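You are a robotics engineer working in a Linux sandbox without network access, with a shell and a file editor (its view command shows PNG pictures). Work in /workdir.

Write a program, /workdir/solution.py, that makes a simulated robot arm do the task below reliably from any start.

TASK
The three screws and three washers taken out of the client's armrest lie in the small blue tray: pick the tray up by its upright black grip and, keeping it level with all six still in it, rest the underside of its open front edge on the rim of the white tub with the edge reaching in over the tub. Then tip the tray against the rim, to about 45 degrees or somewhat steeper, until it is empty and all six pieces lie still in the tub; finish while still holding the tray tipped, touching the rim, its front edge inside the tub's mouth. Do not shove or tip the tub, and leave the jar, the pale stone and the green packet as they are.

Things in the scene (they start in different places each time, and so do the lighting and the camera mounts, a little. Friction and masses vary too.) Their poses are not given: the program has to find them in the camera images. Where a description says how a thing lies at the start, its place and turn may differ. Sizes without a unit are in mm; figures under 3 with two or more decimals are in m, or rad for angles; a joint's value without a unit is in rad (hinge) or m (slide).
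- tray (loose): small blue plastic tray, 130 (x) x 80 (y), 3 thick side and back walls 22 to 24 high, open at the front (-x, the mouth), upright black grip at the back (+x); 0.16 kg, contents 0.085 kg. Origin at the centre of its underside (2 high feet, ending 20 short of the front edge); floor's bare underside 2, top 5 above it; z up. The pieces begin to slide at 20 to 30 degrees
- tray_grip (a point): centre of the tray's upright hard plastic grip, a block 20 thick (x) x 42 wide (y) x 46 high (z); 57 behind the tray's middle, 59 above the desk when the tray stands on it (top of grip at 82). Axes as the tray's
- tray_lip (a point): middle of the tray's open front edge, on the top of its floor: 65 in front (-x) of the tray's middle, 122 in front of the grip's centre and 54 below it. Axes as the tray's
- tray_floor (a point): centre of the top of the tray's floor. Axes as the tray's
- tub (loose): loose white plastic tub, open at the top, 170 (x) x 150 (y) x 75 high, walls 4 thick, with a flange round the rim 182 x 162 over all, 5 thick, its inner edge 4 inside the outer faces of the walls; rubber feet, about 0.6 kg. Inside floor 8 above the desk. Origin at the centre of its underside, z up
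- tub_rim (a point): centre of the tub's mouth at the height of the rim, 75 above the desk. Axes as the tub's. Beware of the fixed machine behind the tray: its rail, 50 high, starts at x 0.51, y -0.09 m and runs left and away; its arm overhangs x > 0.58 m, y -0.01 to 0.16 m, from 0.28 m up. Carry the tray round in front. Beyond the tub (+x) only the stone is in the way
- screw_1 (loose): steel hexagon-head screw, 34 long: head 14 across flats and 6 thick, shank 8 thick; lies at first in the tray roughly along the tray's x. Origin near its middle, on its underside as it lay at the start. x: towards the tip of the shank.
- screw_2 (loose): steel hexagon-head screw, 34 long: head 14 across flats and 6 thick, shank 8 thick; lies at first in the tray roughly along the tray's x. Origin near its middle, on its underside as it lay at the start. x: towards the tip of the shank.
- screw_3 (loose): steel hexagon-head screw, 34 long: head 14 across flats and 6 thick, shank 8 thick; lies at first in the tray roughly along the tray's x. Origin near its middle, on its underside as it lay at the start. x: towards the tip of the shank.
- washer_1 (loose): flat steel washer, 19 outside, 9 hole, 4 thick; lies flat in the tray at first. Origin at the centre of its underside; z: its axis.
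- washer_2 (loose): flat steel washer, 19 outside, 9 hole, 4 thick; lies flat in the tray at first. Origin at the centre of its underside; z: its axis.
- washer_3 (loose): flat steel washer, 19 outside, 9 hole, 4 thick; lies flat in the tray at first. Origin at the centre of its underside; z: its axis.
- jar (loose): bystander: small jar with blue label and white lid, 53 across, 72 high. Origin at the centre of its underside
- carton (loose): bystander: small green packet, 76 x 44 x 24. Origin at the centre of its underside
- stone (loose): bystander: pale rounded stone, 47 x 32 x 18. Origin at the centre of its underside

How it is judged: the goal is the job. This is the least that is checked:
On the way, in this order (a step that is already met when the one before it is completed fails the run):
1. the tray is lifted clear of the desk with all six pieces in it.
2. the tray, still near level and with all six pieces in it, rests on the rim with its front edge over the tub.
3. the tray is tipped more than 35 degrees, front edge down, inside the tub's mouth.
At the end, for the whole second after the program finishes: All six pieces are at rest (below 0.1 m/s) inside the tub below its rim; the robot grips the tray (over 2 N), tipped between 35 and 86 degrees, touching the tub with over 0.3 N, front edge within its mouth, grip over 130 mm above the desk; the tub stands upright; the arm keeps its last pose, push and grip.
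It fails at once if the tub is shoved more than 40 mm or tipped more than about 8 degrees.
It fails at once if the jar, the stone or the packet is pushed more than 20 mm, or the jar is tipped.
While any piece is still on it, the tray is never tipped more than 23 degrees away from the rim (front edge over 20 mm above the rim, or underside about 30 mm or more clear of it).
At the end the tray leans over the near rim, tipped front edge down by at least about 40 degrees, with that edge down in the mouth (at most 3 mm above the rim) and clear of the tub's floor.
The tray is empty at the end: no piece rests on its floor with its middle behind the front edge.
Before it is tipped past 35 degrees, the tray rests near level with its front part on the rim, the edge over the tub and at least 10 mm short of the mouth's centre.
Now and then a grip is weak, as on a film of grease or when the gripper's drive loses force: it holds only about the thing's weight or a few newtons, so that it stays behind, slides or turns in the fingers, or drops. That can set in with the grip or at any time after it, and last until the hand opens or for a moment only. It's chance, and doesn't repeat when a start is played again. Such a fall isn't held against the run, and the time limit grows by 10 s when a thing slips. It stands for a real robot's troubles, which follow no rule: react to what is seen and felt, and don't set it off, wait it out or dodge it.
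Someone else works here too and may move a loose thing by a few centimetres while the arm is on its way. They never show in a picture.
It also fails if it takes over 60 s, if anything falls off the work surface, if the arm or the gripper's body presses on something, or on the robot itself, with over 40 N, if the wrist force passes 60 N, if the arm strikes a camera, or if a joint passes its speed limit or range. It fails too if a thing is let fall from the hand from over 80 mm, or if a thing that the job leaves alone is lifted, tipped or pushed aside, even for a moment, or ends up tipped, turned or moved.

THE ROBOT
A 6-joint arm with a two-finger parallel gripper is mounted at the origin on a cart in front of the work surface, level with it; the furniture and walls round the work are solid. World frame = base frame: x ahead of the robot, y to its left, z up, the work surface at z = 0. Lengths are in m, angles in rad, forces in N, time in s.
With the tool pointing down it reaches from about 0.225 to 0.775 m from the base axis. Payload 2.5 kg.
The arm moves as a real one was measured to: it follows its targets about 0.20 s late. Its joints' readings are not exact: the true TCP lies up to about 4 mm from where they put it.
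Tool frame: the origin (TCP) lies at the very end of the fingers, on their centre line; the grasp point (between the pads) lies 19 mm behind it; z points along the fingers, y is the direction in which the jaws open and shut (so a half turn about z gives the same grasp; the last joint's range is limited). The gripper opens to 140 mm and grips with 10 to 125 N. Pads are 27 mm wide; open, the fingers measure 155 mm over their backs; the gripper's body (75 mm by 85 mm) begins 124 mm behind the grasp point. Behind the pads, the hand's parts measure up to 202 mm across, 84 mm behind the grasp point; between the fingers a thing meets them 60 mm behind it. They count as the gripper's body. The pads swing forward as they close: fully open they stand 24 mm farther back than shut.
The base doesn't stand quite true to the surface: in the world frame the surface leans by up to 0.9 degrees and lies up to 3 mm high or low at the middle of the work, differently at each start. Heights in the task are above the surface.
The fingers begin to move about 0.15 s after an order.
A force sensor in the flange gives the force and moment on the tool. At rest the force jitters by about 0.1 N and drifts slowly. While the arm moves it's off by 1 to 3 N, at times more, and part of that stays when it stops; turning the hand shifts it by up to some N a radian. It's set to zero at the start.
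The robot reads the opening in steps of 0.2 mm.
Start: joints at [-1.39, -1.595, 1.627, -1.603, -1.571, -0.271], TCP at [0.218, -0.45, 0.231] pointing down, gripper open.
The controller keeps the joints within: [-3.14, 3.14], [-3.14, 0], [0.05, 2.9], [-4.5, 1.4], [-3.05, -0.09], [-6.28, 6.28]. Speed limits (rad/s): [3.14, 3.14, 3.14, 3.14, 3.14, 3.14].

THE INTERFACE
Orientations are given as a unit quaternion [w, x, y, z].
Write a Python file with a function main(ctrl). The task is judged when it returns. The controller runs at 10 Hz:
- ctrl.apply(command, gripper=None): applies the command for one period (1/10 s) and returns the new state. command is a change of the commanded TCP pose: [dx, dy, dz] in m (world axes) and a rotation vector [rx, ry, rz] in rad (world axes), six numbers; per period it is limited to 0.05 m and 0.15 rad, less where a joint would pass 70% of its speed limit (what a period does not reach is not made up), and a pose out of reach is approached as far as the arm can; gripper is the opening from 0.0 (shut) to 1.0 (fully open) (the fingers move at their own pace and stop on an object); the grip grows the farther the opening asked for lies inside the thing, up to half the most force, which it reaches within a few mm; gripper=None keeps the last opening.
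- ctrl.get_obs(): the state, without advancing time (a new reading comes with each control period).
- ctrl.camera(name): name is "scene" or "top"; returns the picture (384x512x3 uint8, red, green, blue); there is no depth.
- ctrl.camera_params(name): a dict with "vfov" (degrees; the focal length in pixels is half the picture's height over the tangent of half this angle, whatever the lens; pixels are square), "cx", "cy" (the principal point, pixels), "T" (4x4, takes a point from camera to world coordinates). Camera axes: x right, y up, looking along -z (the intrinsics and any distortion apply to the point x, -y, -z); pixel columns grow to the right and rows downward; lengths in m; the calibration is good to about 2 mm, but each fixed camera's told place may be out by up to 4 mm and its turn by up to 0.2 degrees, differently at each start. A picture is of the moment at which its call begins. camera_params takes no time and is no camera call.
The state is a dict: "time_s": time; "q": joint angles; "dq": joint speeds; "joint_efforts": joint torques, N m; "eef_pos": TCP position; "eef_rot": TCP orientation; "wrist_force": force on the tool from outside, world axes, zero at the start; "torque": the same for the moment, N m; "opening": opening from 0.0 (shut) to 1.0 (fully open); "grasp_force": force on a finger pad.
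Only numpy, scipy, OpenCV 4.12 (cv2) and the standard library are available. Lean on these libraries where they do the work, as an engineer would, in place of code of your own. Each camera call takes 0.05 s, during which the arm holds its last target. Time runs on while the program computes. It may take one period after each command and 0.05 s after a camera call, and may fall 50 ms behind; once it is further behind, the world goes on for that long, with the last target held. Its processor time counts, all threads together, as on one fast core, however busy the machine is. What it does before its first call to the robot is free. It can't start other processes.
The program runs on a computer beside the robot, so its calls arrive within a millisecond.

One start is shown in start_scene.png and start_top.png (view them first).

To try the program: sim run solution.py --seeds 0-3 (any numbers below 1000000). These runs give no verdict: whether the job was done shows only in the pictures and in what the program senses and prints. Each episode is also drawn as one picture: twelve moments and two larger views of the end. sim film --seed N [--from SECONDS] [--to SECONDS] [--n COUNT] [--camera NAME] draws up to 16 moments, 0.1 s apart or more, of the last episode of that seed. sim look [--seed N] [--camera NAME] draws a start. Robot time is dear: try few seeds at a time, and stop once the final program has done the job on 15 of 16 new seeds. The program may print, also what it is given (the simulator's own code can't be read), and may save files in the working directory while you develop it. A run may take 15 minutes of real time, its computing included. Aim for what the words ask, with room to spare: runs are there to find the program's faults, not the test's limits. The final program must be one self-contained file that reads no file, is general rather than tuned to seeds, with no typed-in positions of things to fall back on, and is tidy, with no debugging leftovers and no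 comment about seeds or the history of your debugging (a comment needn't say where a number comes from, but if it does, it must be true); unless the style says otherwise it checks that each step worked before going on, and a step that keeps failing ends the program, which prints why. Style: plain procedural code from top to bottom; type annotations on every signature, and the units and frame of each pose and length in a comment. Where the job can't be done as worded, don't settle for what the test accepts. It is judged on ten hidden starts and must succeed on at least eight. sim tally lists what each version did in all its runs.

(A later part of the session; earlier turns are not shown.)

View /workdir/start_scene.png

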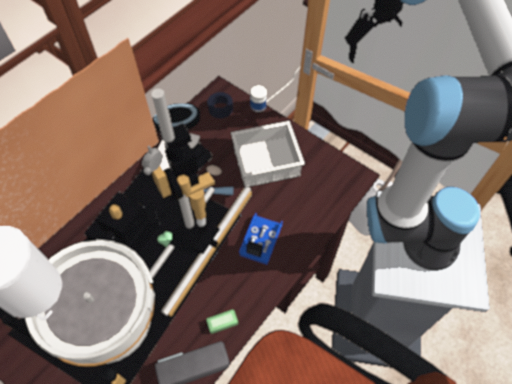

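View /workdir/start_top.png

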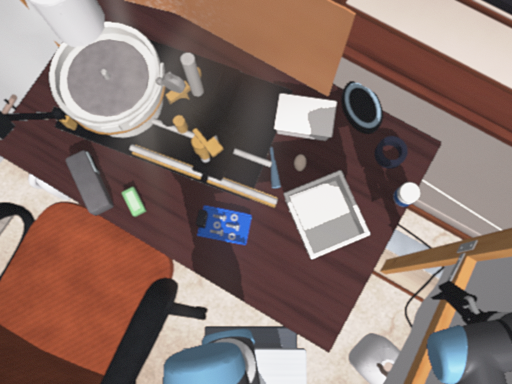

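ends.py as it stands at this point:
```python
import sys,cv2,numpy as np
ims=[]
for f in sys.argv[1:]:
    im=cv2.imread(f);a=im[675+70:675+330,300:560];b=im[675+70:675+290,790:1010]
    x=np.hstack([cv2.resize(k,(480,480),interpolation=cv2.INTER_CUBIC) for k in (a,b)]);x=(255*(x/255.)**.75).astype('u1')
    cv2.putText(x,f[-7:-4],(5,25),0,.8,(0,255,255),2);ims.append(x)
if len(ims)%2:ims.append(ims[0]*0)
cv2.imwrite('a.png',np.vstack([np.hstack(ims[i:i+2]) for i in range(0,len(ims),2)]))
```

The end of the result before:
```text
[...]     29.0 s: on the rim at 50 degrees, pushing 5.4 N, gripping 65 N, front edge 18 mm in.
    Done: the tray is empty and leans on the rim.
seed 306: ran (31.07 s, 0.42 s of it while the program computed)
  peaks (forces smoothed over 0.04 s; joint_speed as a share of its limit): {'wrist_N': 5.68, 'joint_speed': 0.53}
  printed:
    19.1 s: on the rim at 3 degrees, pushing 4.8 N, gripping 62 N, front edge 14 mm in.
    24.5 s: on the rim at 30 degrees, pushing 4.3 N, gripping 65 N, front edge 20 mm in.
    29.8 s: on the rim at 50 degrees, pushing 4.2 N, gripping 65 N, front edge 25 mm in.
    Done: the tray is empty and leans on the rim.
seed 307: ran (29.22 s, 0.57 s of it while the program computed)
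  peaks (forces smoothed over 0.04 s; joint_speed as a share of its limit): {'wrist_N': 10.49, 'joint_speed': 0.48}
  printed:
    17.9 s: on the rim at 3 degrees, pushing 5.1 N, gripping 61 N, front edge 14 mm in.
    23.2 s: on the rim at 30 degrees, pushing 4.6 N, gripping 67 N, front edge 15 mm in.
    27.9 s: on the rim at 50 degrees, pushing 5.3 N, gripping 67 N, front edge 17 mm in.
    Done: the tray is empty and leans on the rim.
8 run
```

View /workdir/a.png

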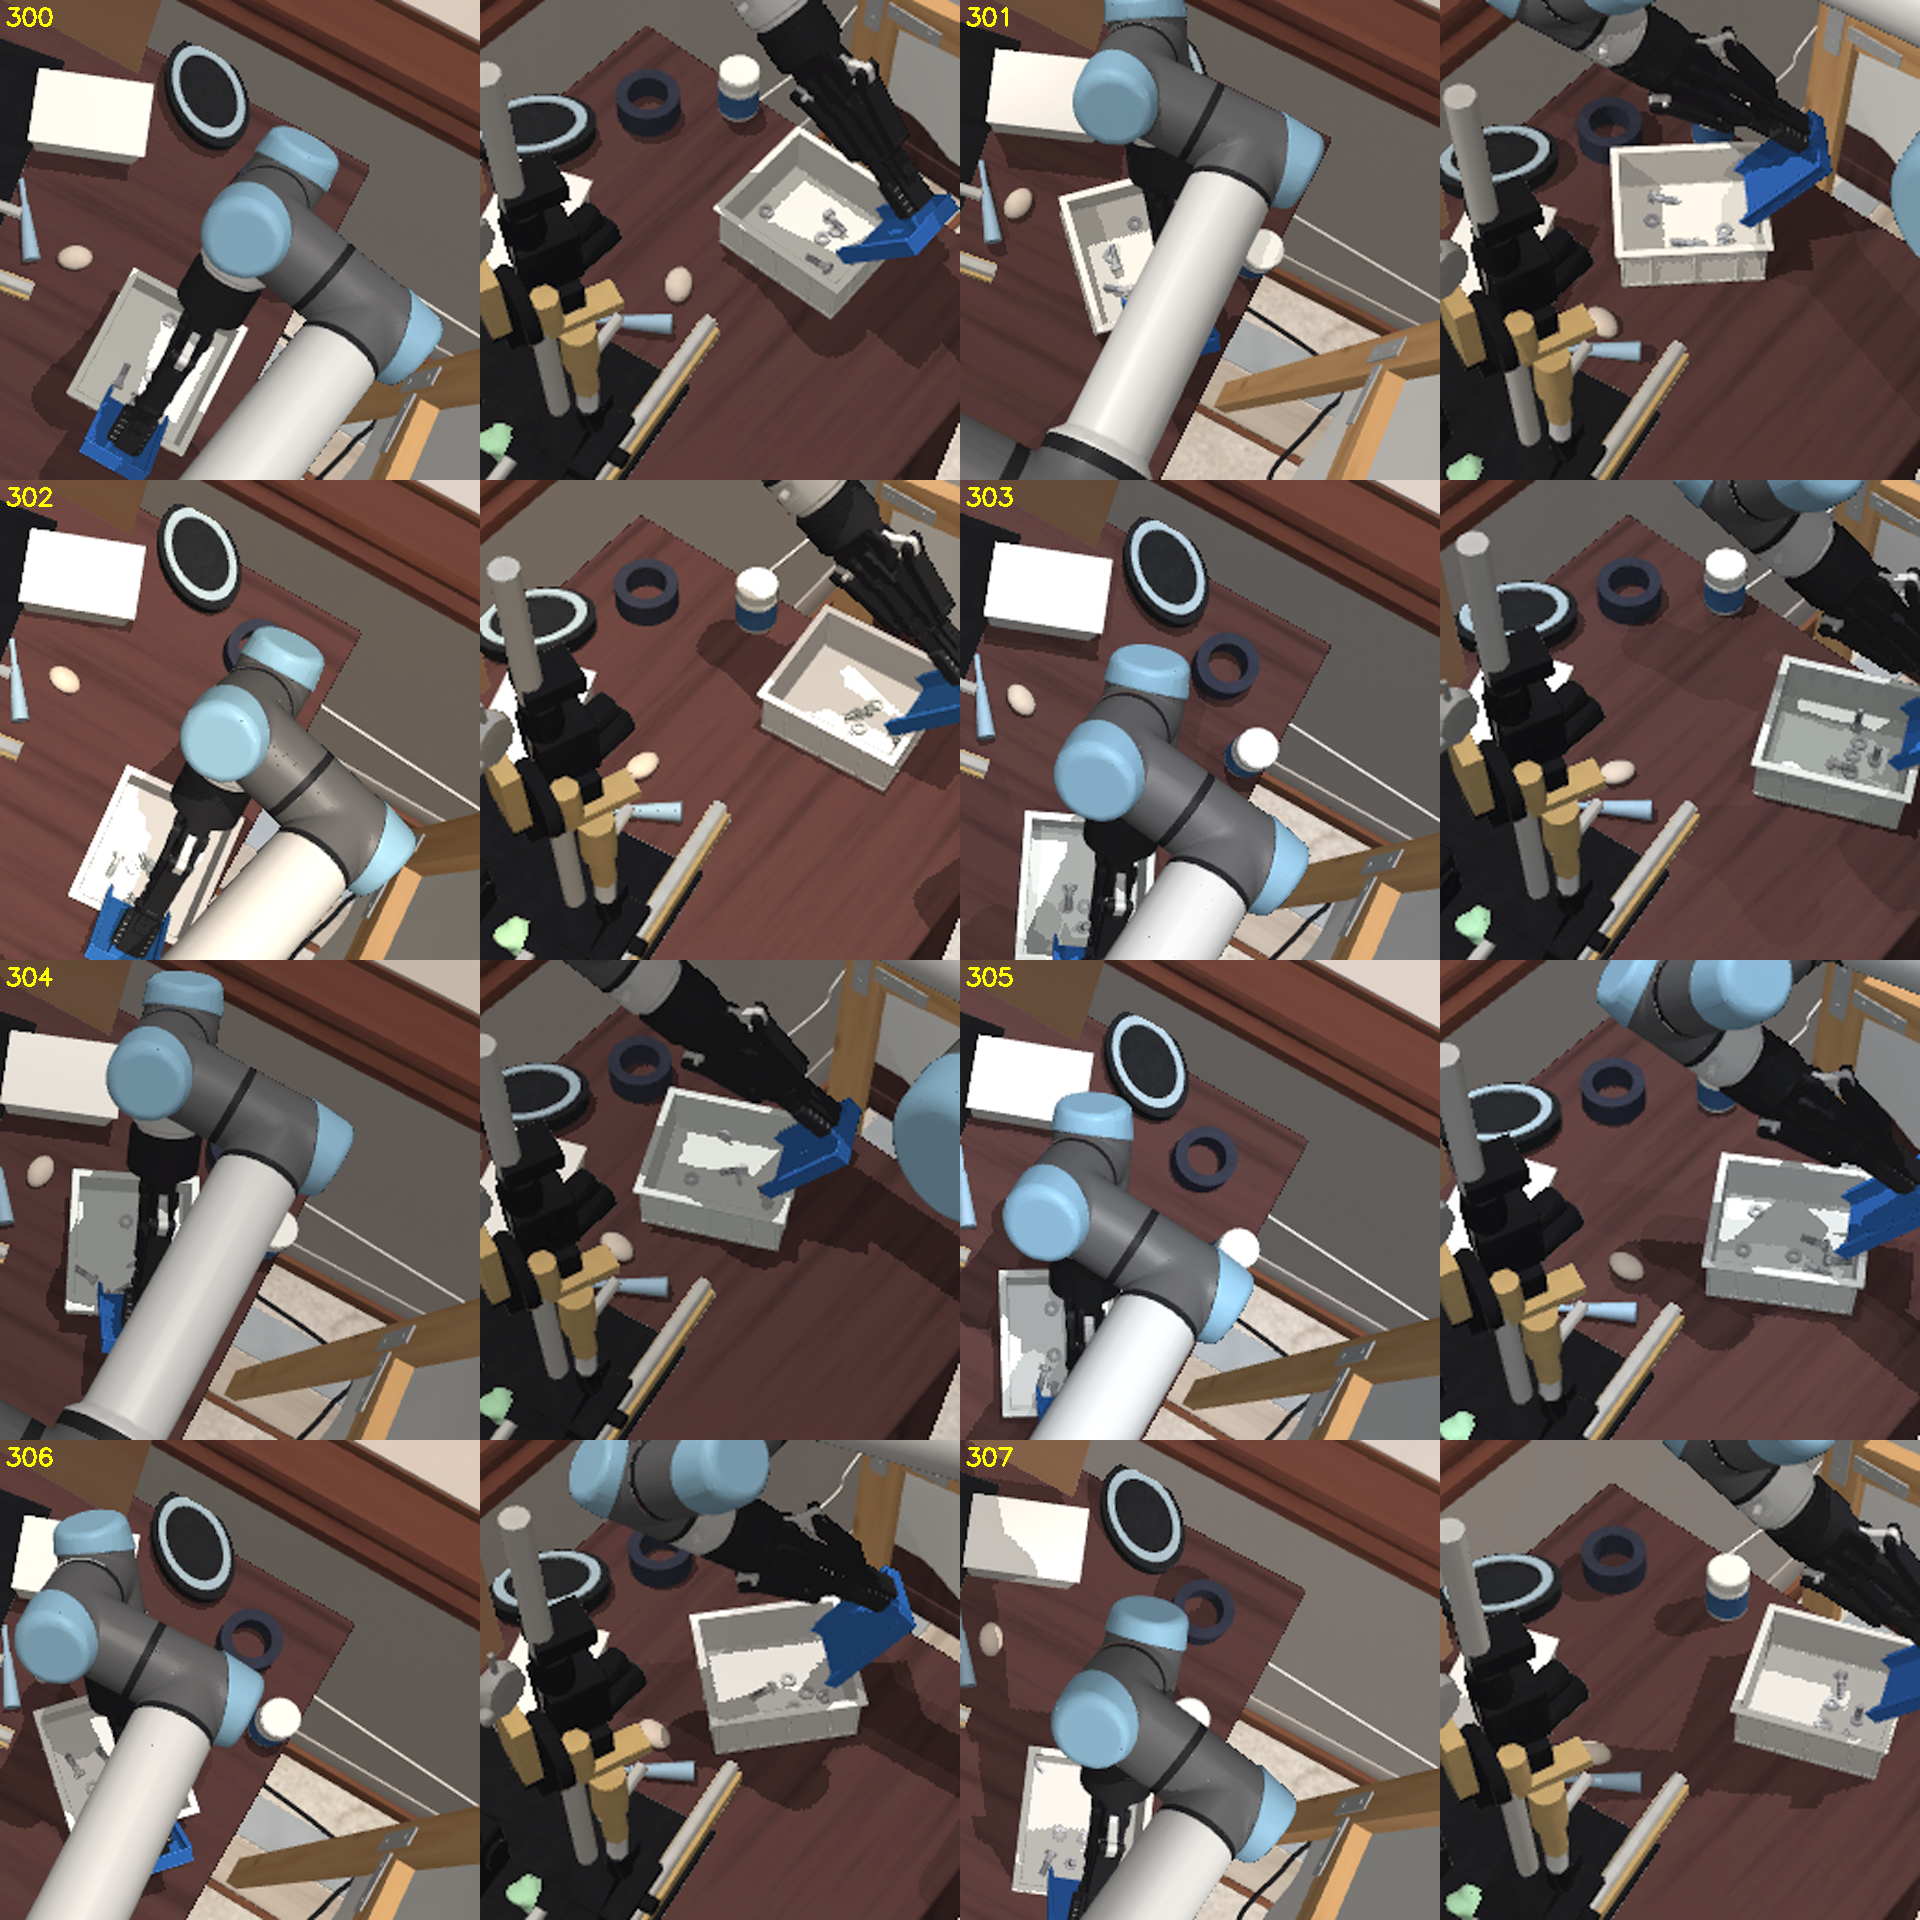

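```bash
cd /workdir; sim run solution.py --seeds 308-315 | grep -v drawn; sed -i 's/b=im\[675+70:675+290,790:1010\]/b=im[675+70:675+320,800:1050]/' ends.py; python3 ends.py pics/film_*_30[89].png pics/film_*_31[0-5].png
```

View /workdir/a.png

```text
seed 308: ran (27.62 s, 0.27 s of it while the program computed)
  peaks (forces smoothed over 0.04 s; joint_speed as a share of its limit): {'wrist_N': 6.71, 'joint_speed': 0.37}
  printed:
    16.4 s: on the rim at 3 degrees, pushing 5.3 N, gripping 61 N, front edge 15 mm in.
    21.7 s: on the rim at 30 degrees, pushing 4.9 N, gripping 65 N, front edge 15 mm in.
    26.3 s: on the rim at 50 degrees, pushing 3.8 N, gripping 65 N, front edge 15 mm in.
    Done: the tray is empty and leans on the rim.
seed 309: ran (29.41 s, 0.26 s of it while the program computed)
  peaks (forces smoothed over 0.04 s; joint_speed as a share of its limit): {'wrist_N': 5.79, 'joint_speed': 0.49}
  printed:
    18.2 s: on the rim at 3 degrees, pushing 5.0 N, gripping 47 N, front edge 13 mm in.
    23.4 s: on the rim at 30 degrees, pushing 5.2 N, gripping 46 N, front edge 16 mm in.
    28.1 s: on the rim at 50 degrees, pushing 5.4 N, gripping 46 N, front edge 17 mm in.
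    Done: the tray is empty and leans on the rim.
seed 310: ran (29.77 s, 0.62 s of it while the program computed)
  peaks (forces smoothed over 0.04 s; joint_speed as a share of its limit): {'wrist_N': 9.45, 'joint_speed': 0.42}
  printed:
    6.6 s: the grip gave way; taking a fresh one.
    18.6 s: on the rim at 3 degrees, pushing 4.9 N, gripping 61 N, front edge 15 mm in.
    24.0 s: on the rim at 30 degrees, pushing 4.6 N, gripping 63 N, front edge 14 mm in.
    28.5 s: on the rim at 50 degrees, pushing 3.6 N, gripping 63 N, front edge 13 mm in.
    Done: the tray is empty and leans on the rim.
seed 311: ran (28.99 s, 0.54 s of it while the program computed)
  peaks (forces smoothed over 0.04 s; joint_speed as a share of its limit): {'wrist_N': 5.4, 'joint_speed': 0.53}
  printed:
    17.4 s: on the rim at 3 degrees, pushing 5.1 N, gripping 61 N, front edge 15 mm in.
    22.8 s: on the rim at 30 degrees, pushing 5.4 N, gripping 64 N, front edge 15 mm in.
    27.7 s: on the rim at 50 degrees, pushing 5.0 N, gripping 64 N, front edge 16 mm in.
    Done: the tray is empty and leans on the rim.
seed 312: ran (26.6 s, 0.25 s of it while the program computed)
  peaks (forces smoothed over 0.04 s; joint_speed as a share of its limit): {'wrist_N': 8.09, 'joint_speed': 0.52}
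  printed:
    15.7 s: on the rim at 3 degrees, pushing 5.2 N, gripping 61 N, front edge 14 mm in.
    20.9 s: on the rim at 30 degrees, pushing 4.6 N, gripping 63 N, front edge 15 mm in.
    25.3 s: on the rim at 50 degrees, pushing 3.4 N, gripping 63 N, front edge 14 mm in.
    Done: the tray is empty and leans on the rim.
seed 313: ran (28.57 s, 0.42 s of it while the program computed)
  peaks (forces smoothed over 0.04 s; joint_speed as a share of its limit): {'wrist_N': 5.79, 'joint_speed': 0.49}
  printed:
    17.6 s: on the rim at 3 degrees, pushing 5.3 N, gripping 61 N, front edge 14 mm in.
    22.9 s: on the rim at 30 degrees, pushing 4.1 N, gripping 63 N, front edge 16 mm in.
    27.3 s: on the rim at 50 degrees, pushing 3.3 N, gripping 63 N, front edge 14 mm in.
    Done: the tray is empty and leans on the rim.
seed 314: ran (27.39 s, 0.34 s of it while the program computed)
  peaks (forces smoothed over 0.04 s; joint_speed as a share of its limit): {'wrist_N': 5.51, 'joint_speed': 0.5}
  printed:
    16.3 s: on the rim at 3 degrees, pushing 5.1 N, gripping 61 N, front edge 14 mm in.
    21.5 s: on the rim at 30 degrees, pushing 4.2 N, gripping 64 N, front edge 14 mm in.
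    26.1 s: on the rim at 50 degrees, pushing 3.8 N, gripping 64 N, front edge 16 mm in.
    Done: the tray is empty and leans on the rim.
seed 315: ran (29.66 s, 0.51 s of it while the program computed)
  peaks (forces smoothed over 0.04 s; joint_speed as a share of its limit): {'wrist_N': 4.95, 'joint_speed': 0.47}
  printed:
    18.2 s: on the rim at 3 degrees, pushing 5.1 N, gripping 61 N, front edge 13 mm in.
    23.6 s: on the rim at 30 degrees, pushing 5.5 N, gripping 64 N, front edge 16 mm in.
    28.4 s: on the rim at 50 degrees, pushing 5.2 N, gripping 64 N, front edge 18 mm in.
    Done: the tray is empty and leans on the rim.
8 run
```

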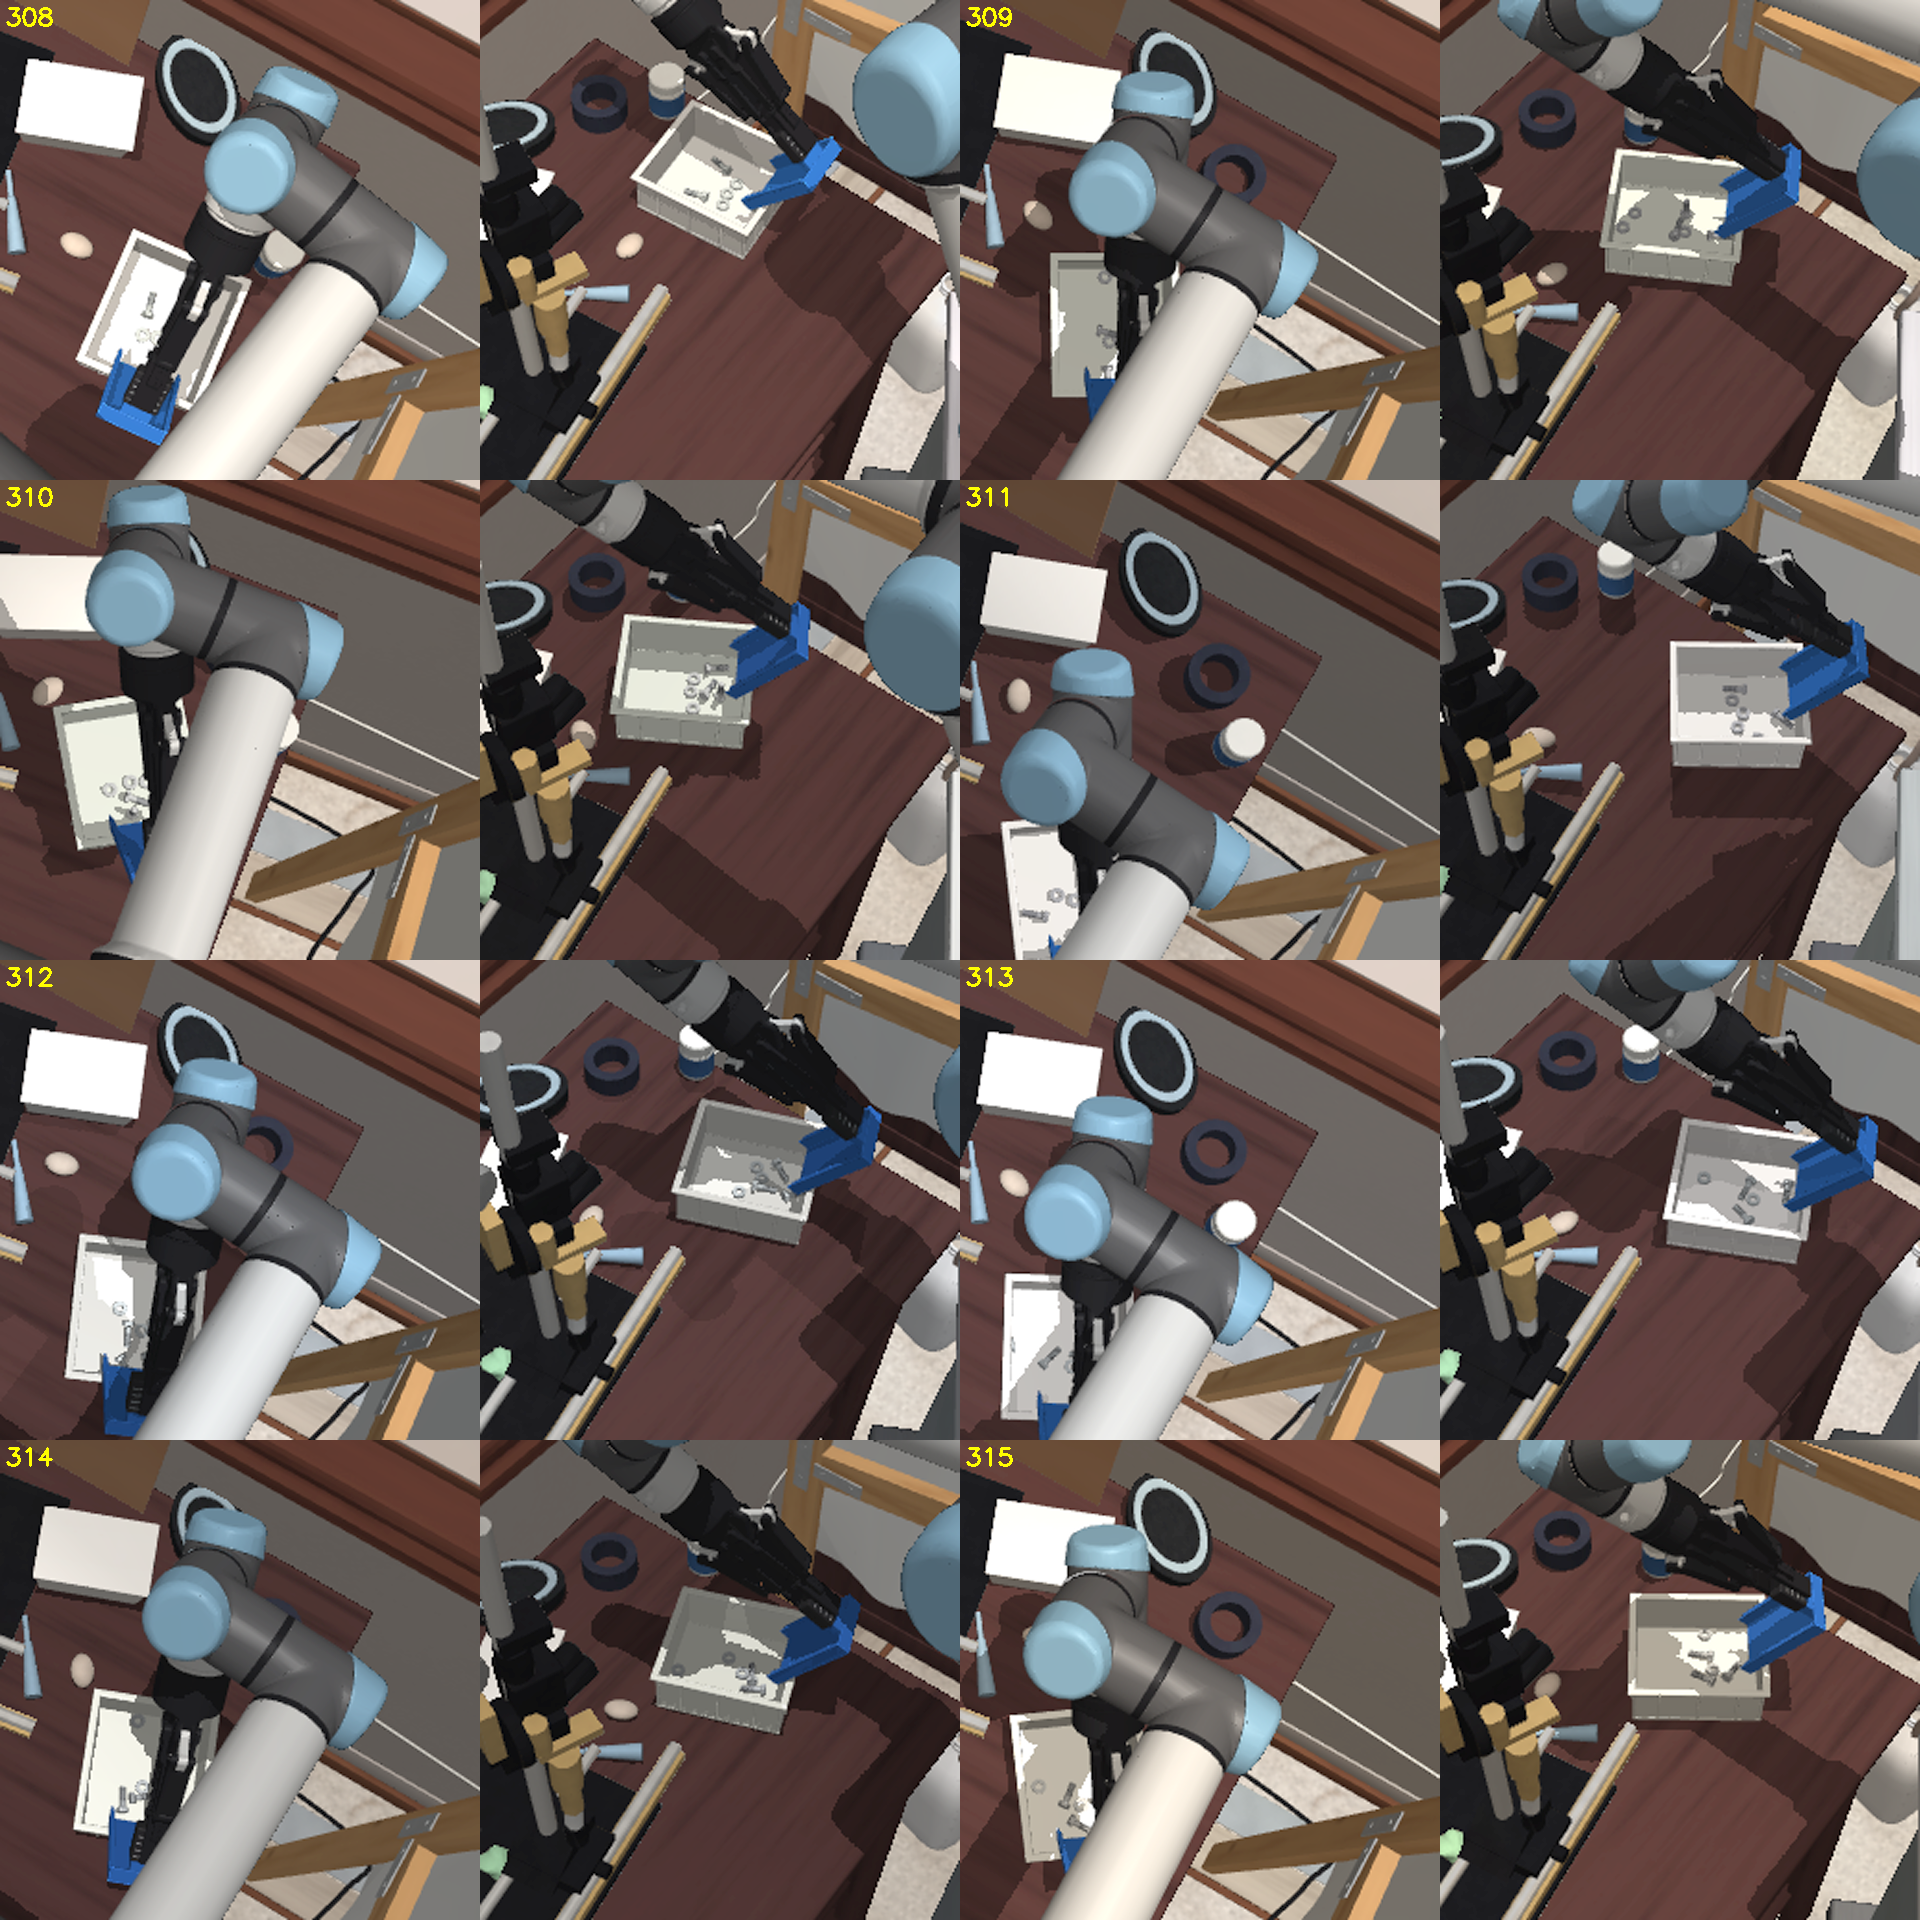

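```bash
cd /workdir; python3 - <<'E'
import cv2,glob,numpy as np
ims=[]
for f in sorted(glob.glob('pics/film_*_3[01]?.png'),key=lambda f:f[-7:]):
    im=cv2.imread(f);a=im[30:215,105:215];b=im[480:665,1005:1115]
    x=cv2.resize(np.hstack([a,b]),None,fx=2.2,fy=2.2,interpolation=cv2.INTER_CUBIC);x=(255*(x/255.)**.75).astype('u1');cv2.putText(x,f[-7:-4],(3,20),0,.7,(0,255,255),2);ims.append(x)
cv2.imwrite('a.png',np.vstack([np.hstack(ims[i:i+4]) for i in range(0,16,4)]))
E
sim tally; md5sum solution.py; mkdir -p dev; mv cap.py dev.py ends.py kin.py lg.py ov.py pv.py t_off.py t_rep.py vis.py vis2.py o.txt b.png d dev/; rm -rf __pycache__; ls
```

View /workdir/a.png

```text
version 1, cap.py: 2 runs, on seeds 0-1; peak wrist force 0 N, highest fall 0 mm, largest shift of a thing to be left alone 0 mm
version 2, cap.py: 14 runs, on seeds 2-15; peak wrist force 0 N, highest fall 0 mm, largest shift of a thing to be left alone 0 mm
version 3, dev.py: 5 runs, on seeds 0,11-12,14-15; peak wrist force 11 N, highest fall 40 mm, largest shift of a thing to be left alone 0 mm
version 4, dev.py: 10 runs, on seeds 1-7,12,15; peak wrist force 60 N, highest fall 43 mm, largest shift of a thing to be left alone 0 mm
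version 5, dev.py: 4 runs, on seeds 4-5,7-8; peak wrist force 7 N, highest fall 39 mm, largest shift of a thing to be left alone 0 mm
version 6, dev.py: 2 runs, on seeds 9-10; peak wrist force 5 N, highest fall 615 mm, largest shift of a thing to be left alone 0 mm
version 7, dev.py: 2 runs, on seeds 13; peak wrist force 6 N, highest fall 40 mm, largest shift of a thing to be left alone 0 mm
version 8, solution.py: 4 runs, on seeds 100-103; peak wrist force 8 N, highest fall 42 mm, largest shift of a thing to be left alone 0 mm
version 9, solution.py: 8 runs, on seeds 200-207; peak wrist force 9 N, highest fall 42 mm, largest shift of a thing to be left alone 0 mm
version 10, dev.py: 1 runs, on seeds 206; peak wrist force 5 N, highest fall 40 mm, largest shift of a thing to be left alone 0 mm
version 11, solution.py as it stands: 16 runs, on seeds 300-315; peak wrist force 10 N, highest fall 42 mm, largest shift of a thing to be left alone 0 mm
9115a1c08d9357c002eb140fdf0cdfa2  solution.py
a.png
dev
pics
solution.py
start_scene.png
start_top.png
```

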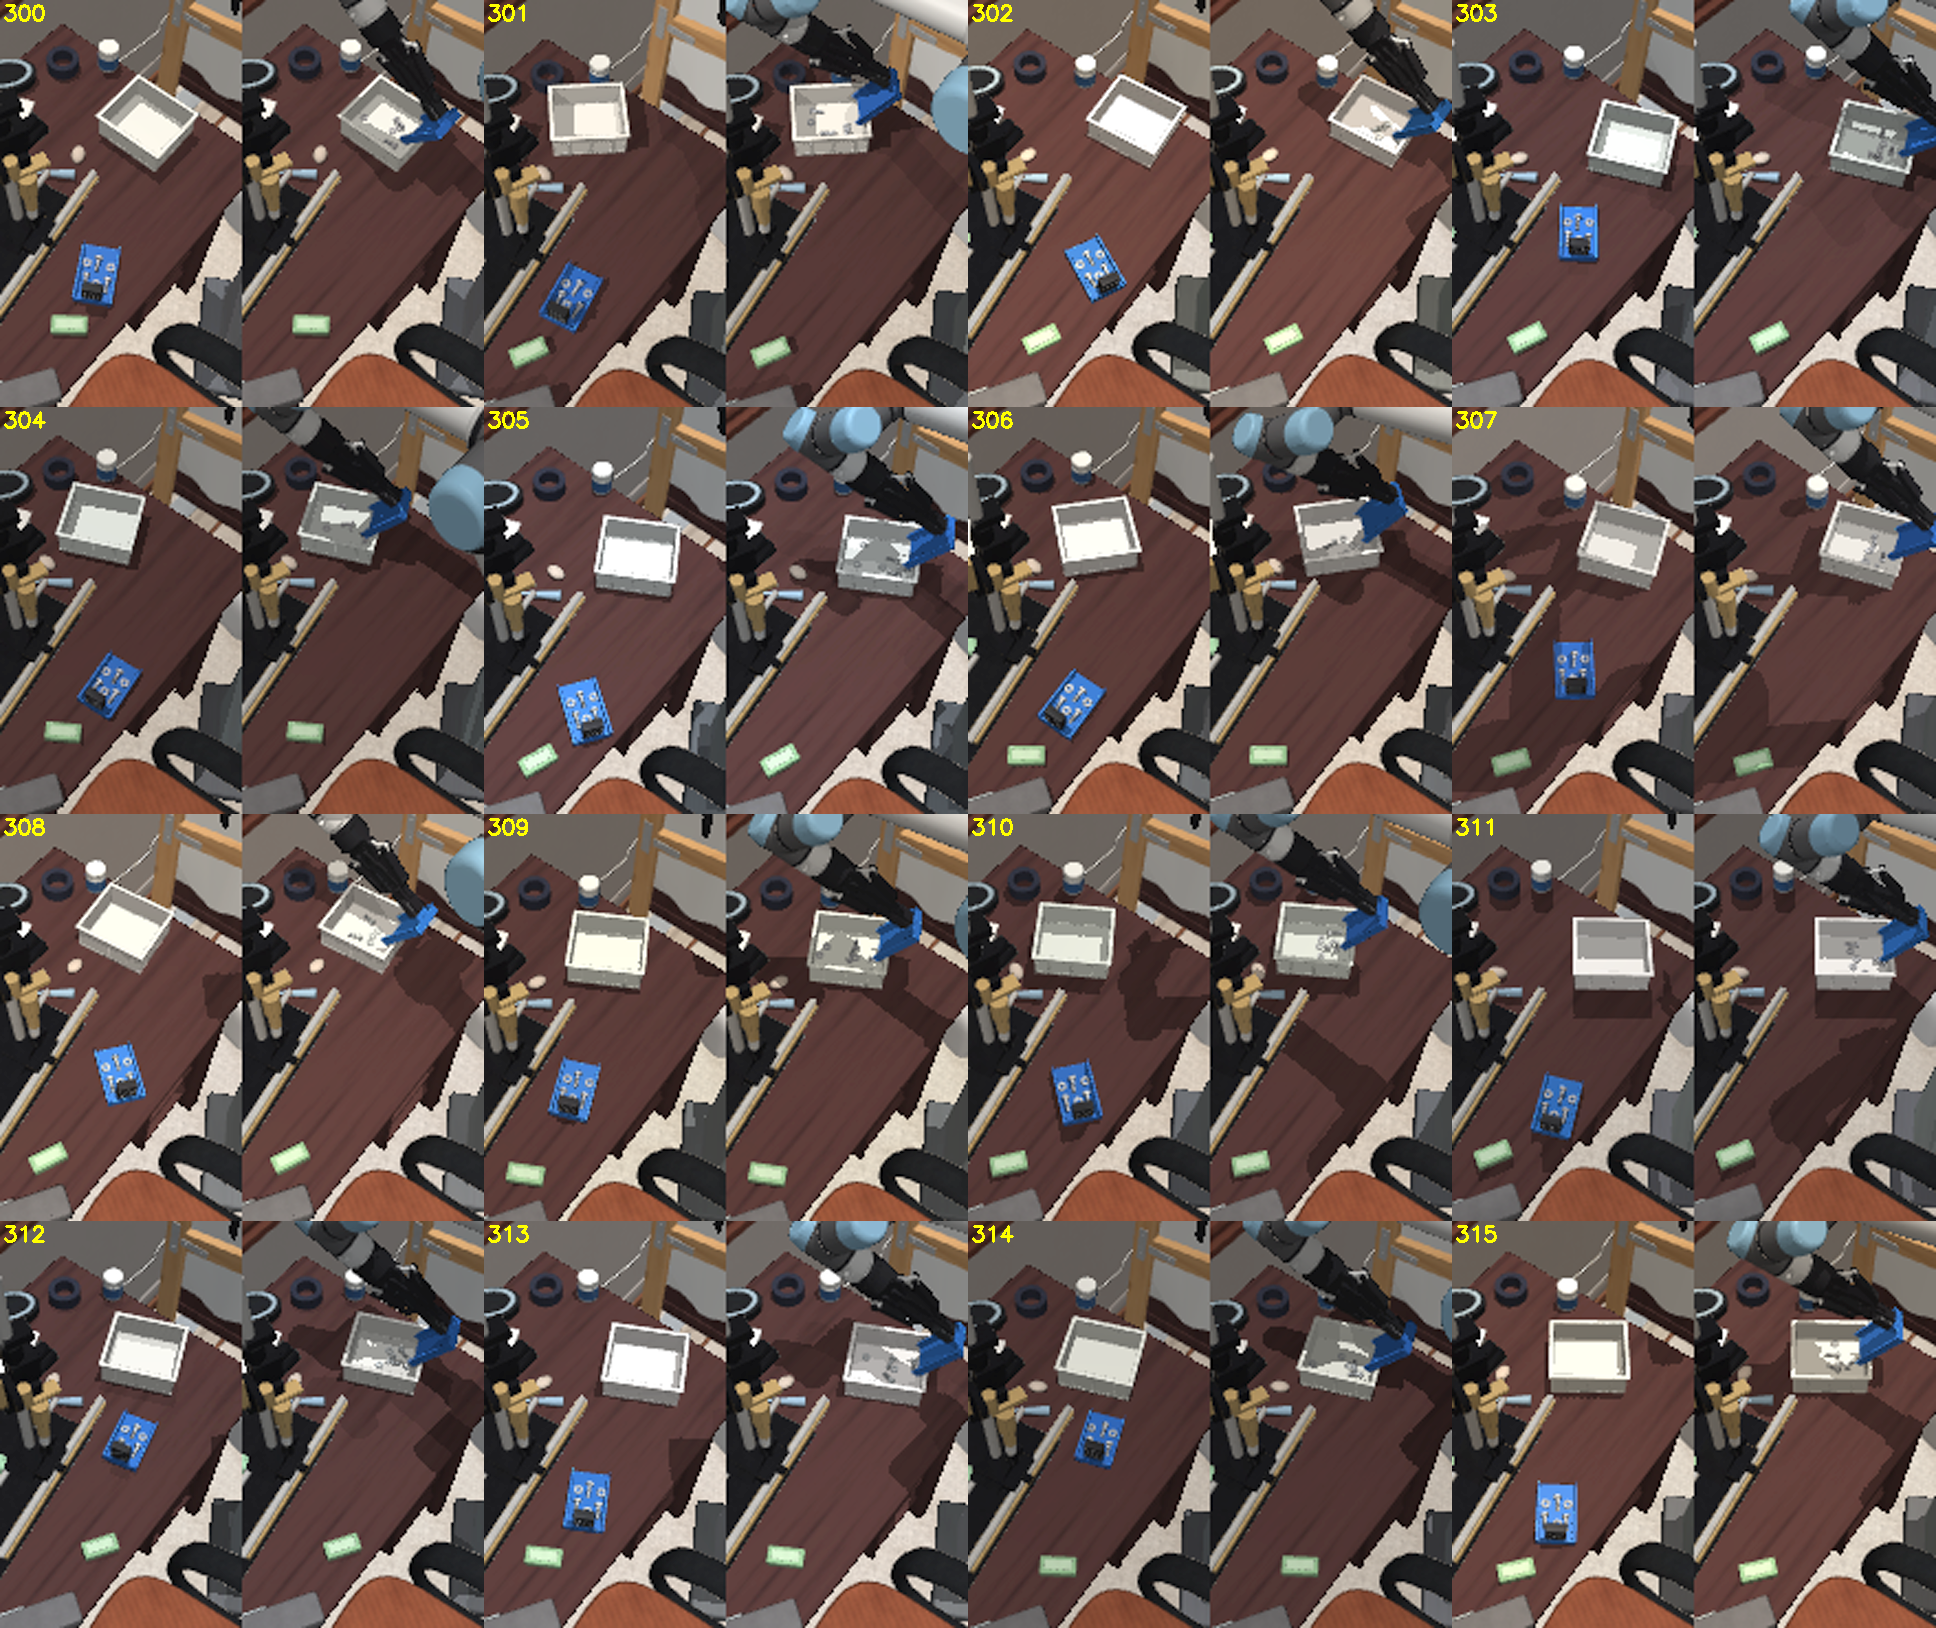

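```bash
cd /workdir; python3 - <<'E'
import pickle,cv2,numpy as np
rows=[]
for f,sel in(('dev/d/r_2858300.pkl',(0,12,22,23)),('dev/d/r_3021960.pkl',None)):
    log,pics=pickle.load(open(f,'rb'));print([(i,round(p[3]['time_s'],1)) for i,p in enumerate(pics) if p[0]=='top'])
    if sel is None:
        k=[i for i,p in enumerate(pics) if p[0]=='top' and 33.5<p[3]['time_s']<34.2][0];sel=(0,k+1,k,len(pics)-1)
    r=[]
    for i in sel:
        im=pics[i][1];m=((im[...,2].astype(int)-im[...,1])>60).astype('u1');n,l,st,c=cv2.connectedComponentsWithStats(m);c=c[1+st[1:,4].argmax()]
        if i==len(pics)-1:c=c-[25,0]
        x=cv2.resize(cv2.getRectSubPix(im,(80,80),tuple(map(float,c)))[...,::-1],None,fx=6,fy=6,interpolation=cv2.INTER_CUBIC);cv2.putText(x,'%.1f'%pics[i][3]['time_s'],(3,20),0,.7,(0,255,255),2);r.append(x)
    rows.append(np.hstack(r))
cv2.imwrite('a.png',np.vstack(rows))
E
sim film --seed 9 --from 9.2 --to 10.7 --n 16 --camera scene
```

View /workdir/a.png

```text
[(0, 0.0), (2, 0.1), (4, 3.9), (6, 5.4), (8, 6.1), (10, 7.2), (12, 12.9), (14, 16.4), (16, 17.9), (18, 18.6), (20, 19.7), (22, 23.8), (24, 28.4), (26, 33.7), (28, 38.4)]
[(0, 0.0), (2, 0.1), (4, 3.8), (6, 4.8), (8, 6.3), (10, 7.0), (12, 8.1), (14, 20.0), (16, 21.5), (18, 22.2), (20, 24.6), (22, 26.1), (24, 26.8), (26, 27.9), (28, 32.3), (30, 33.8), (32, 39.2), (34, 44.5), (36, 49.4)]
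picture: /workdir/pics/part_2_9.png
```

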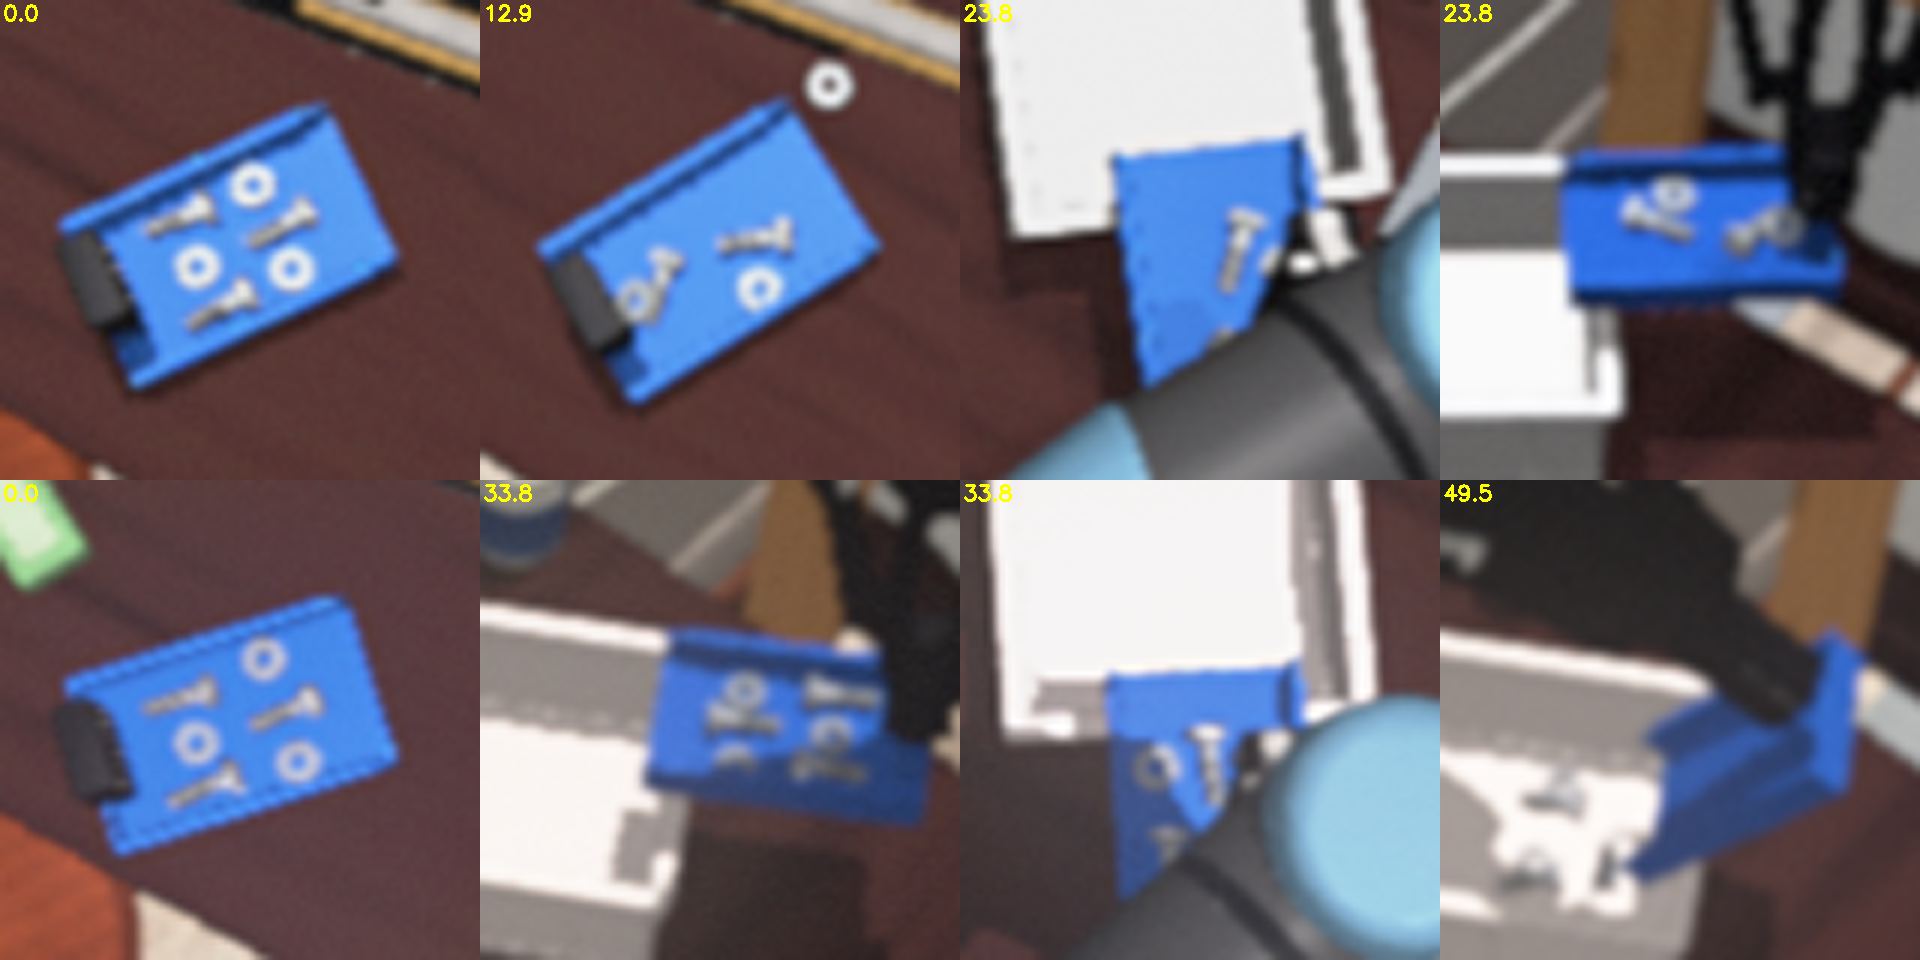

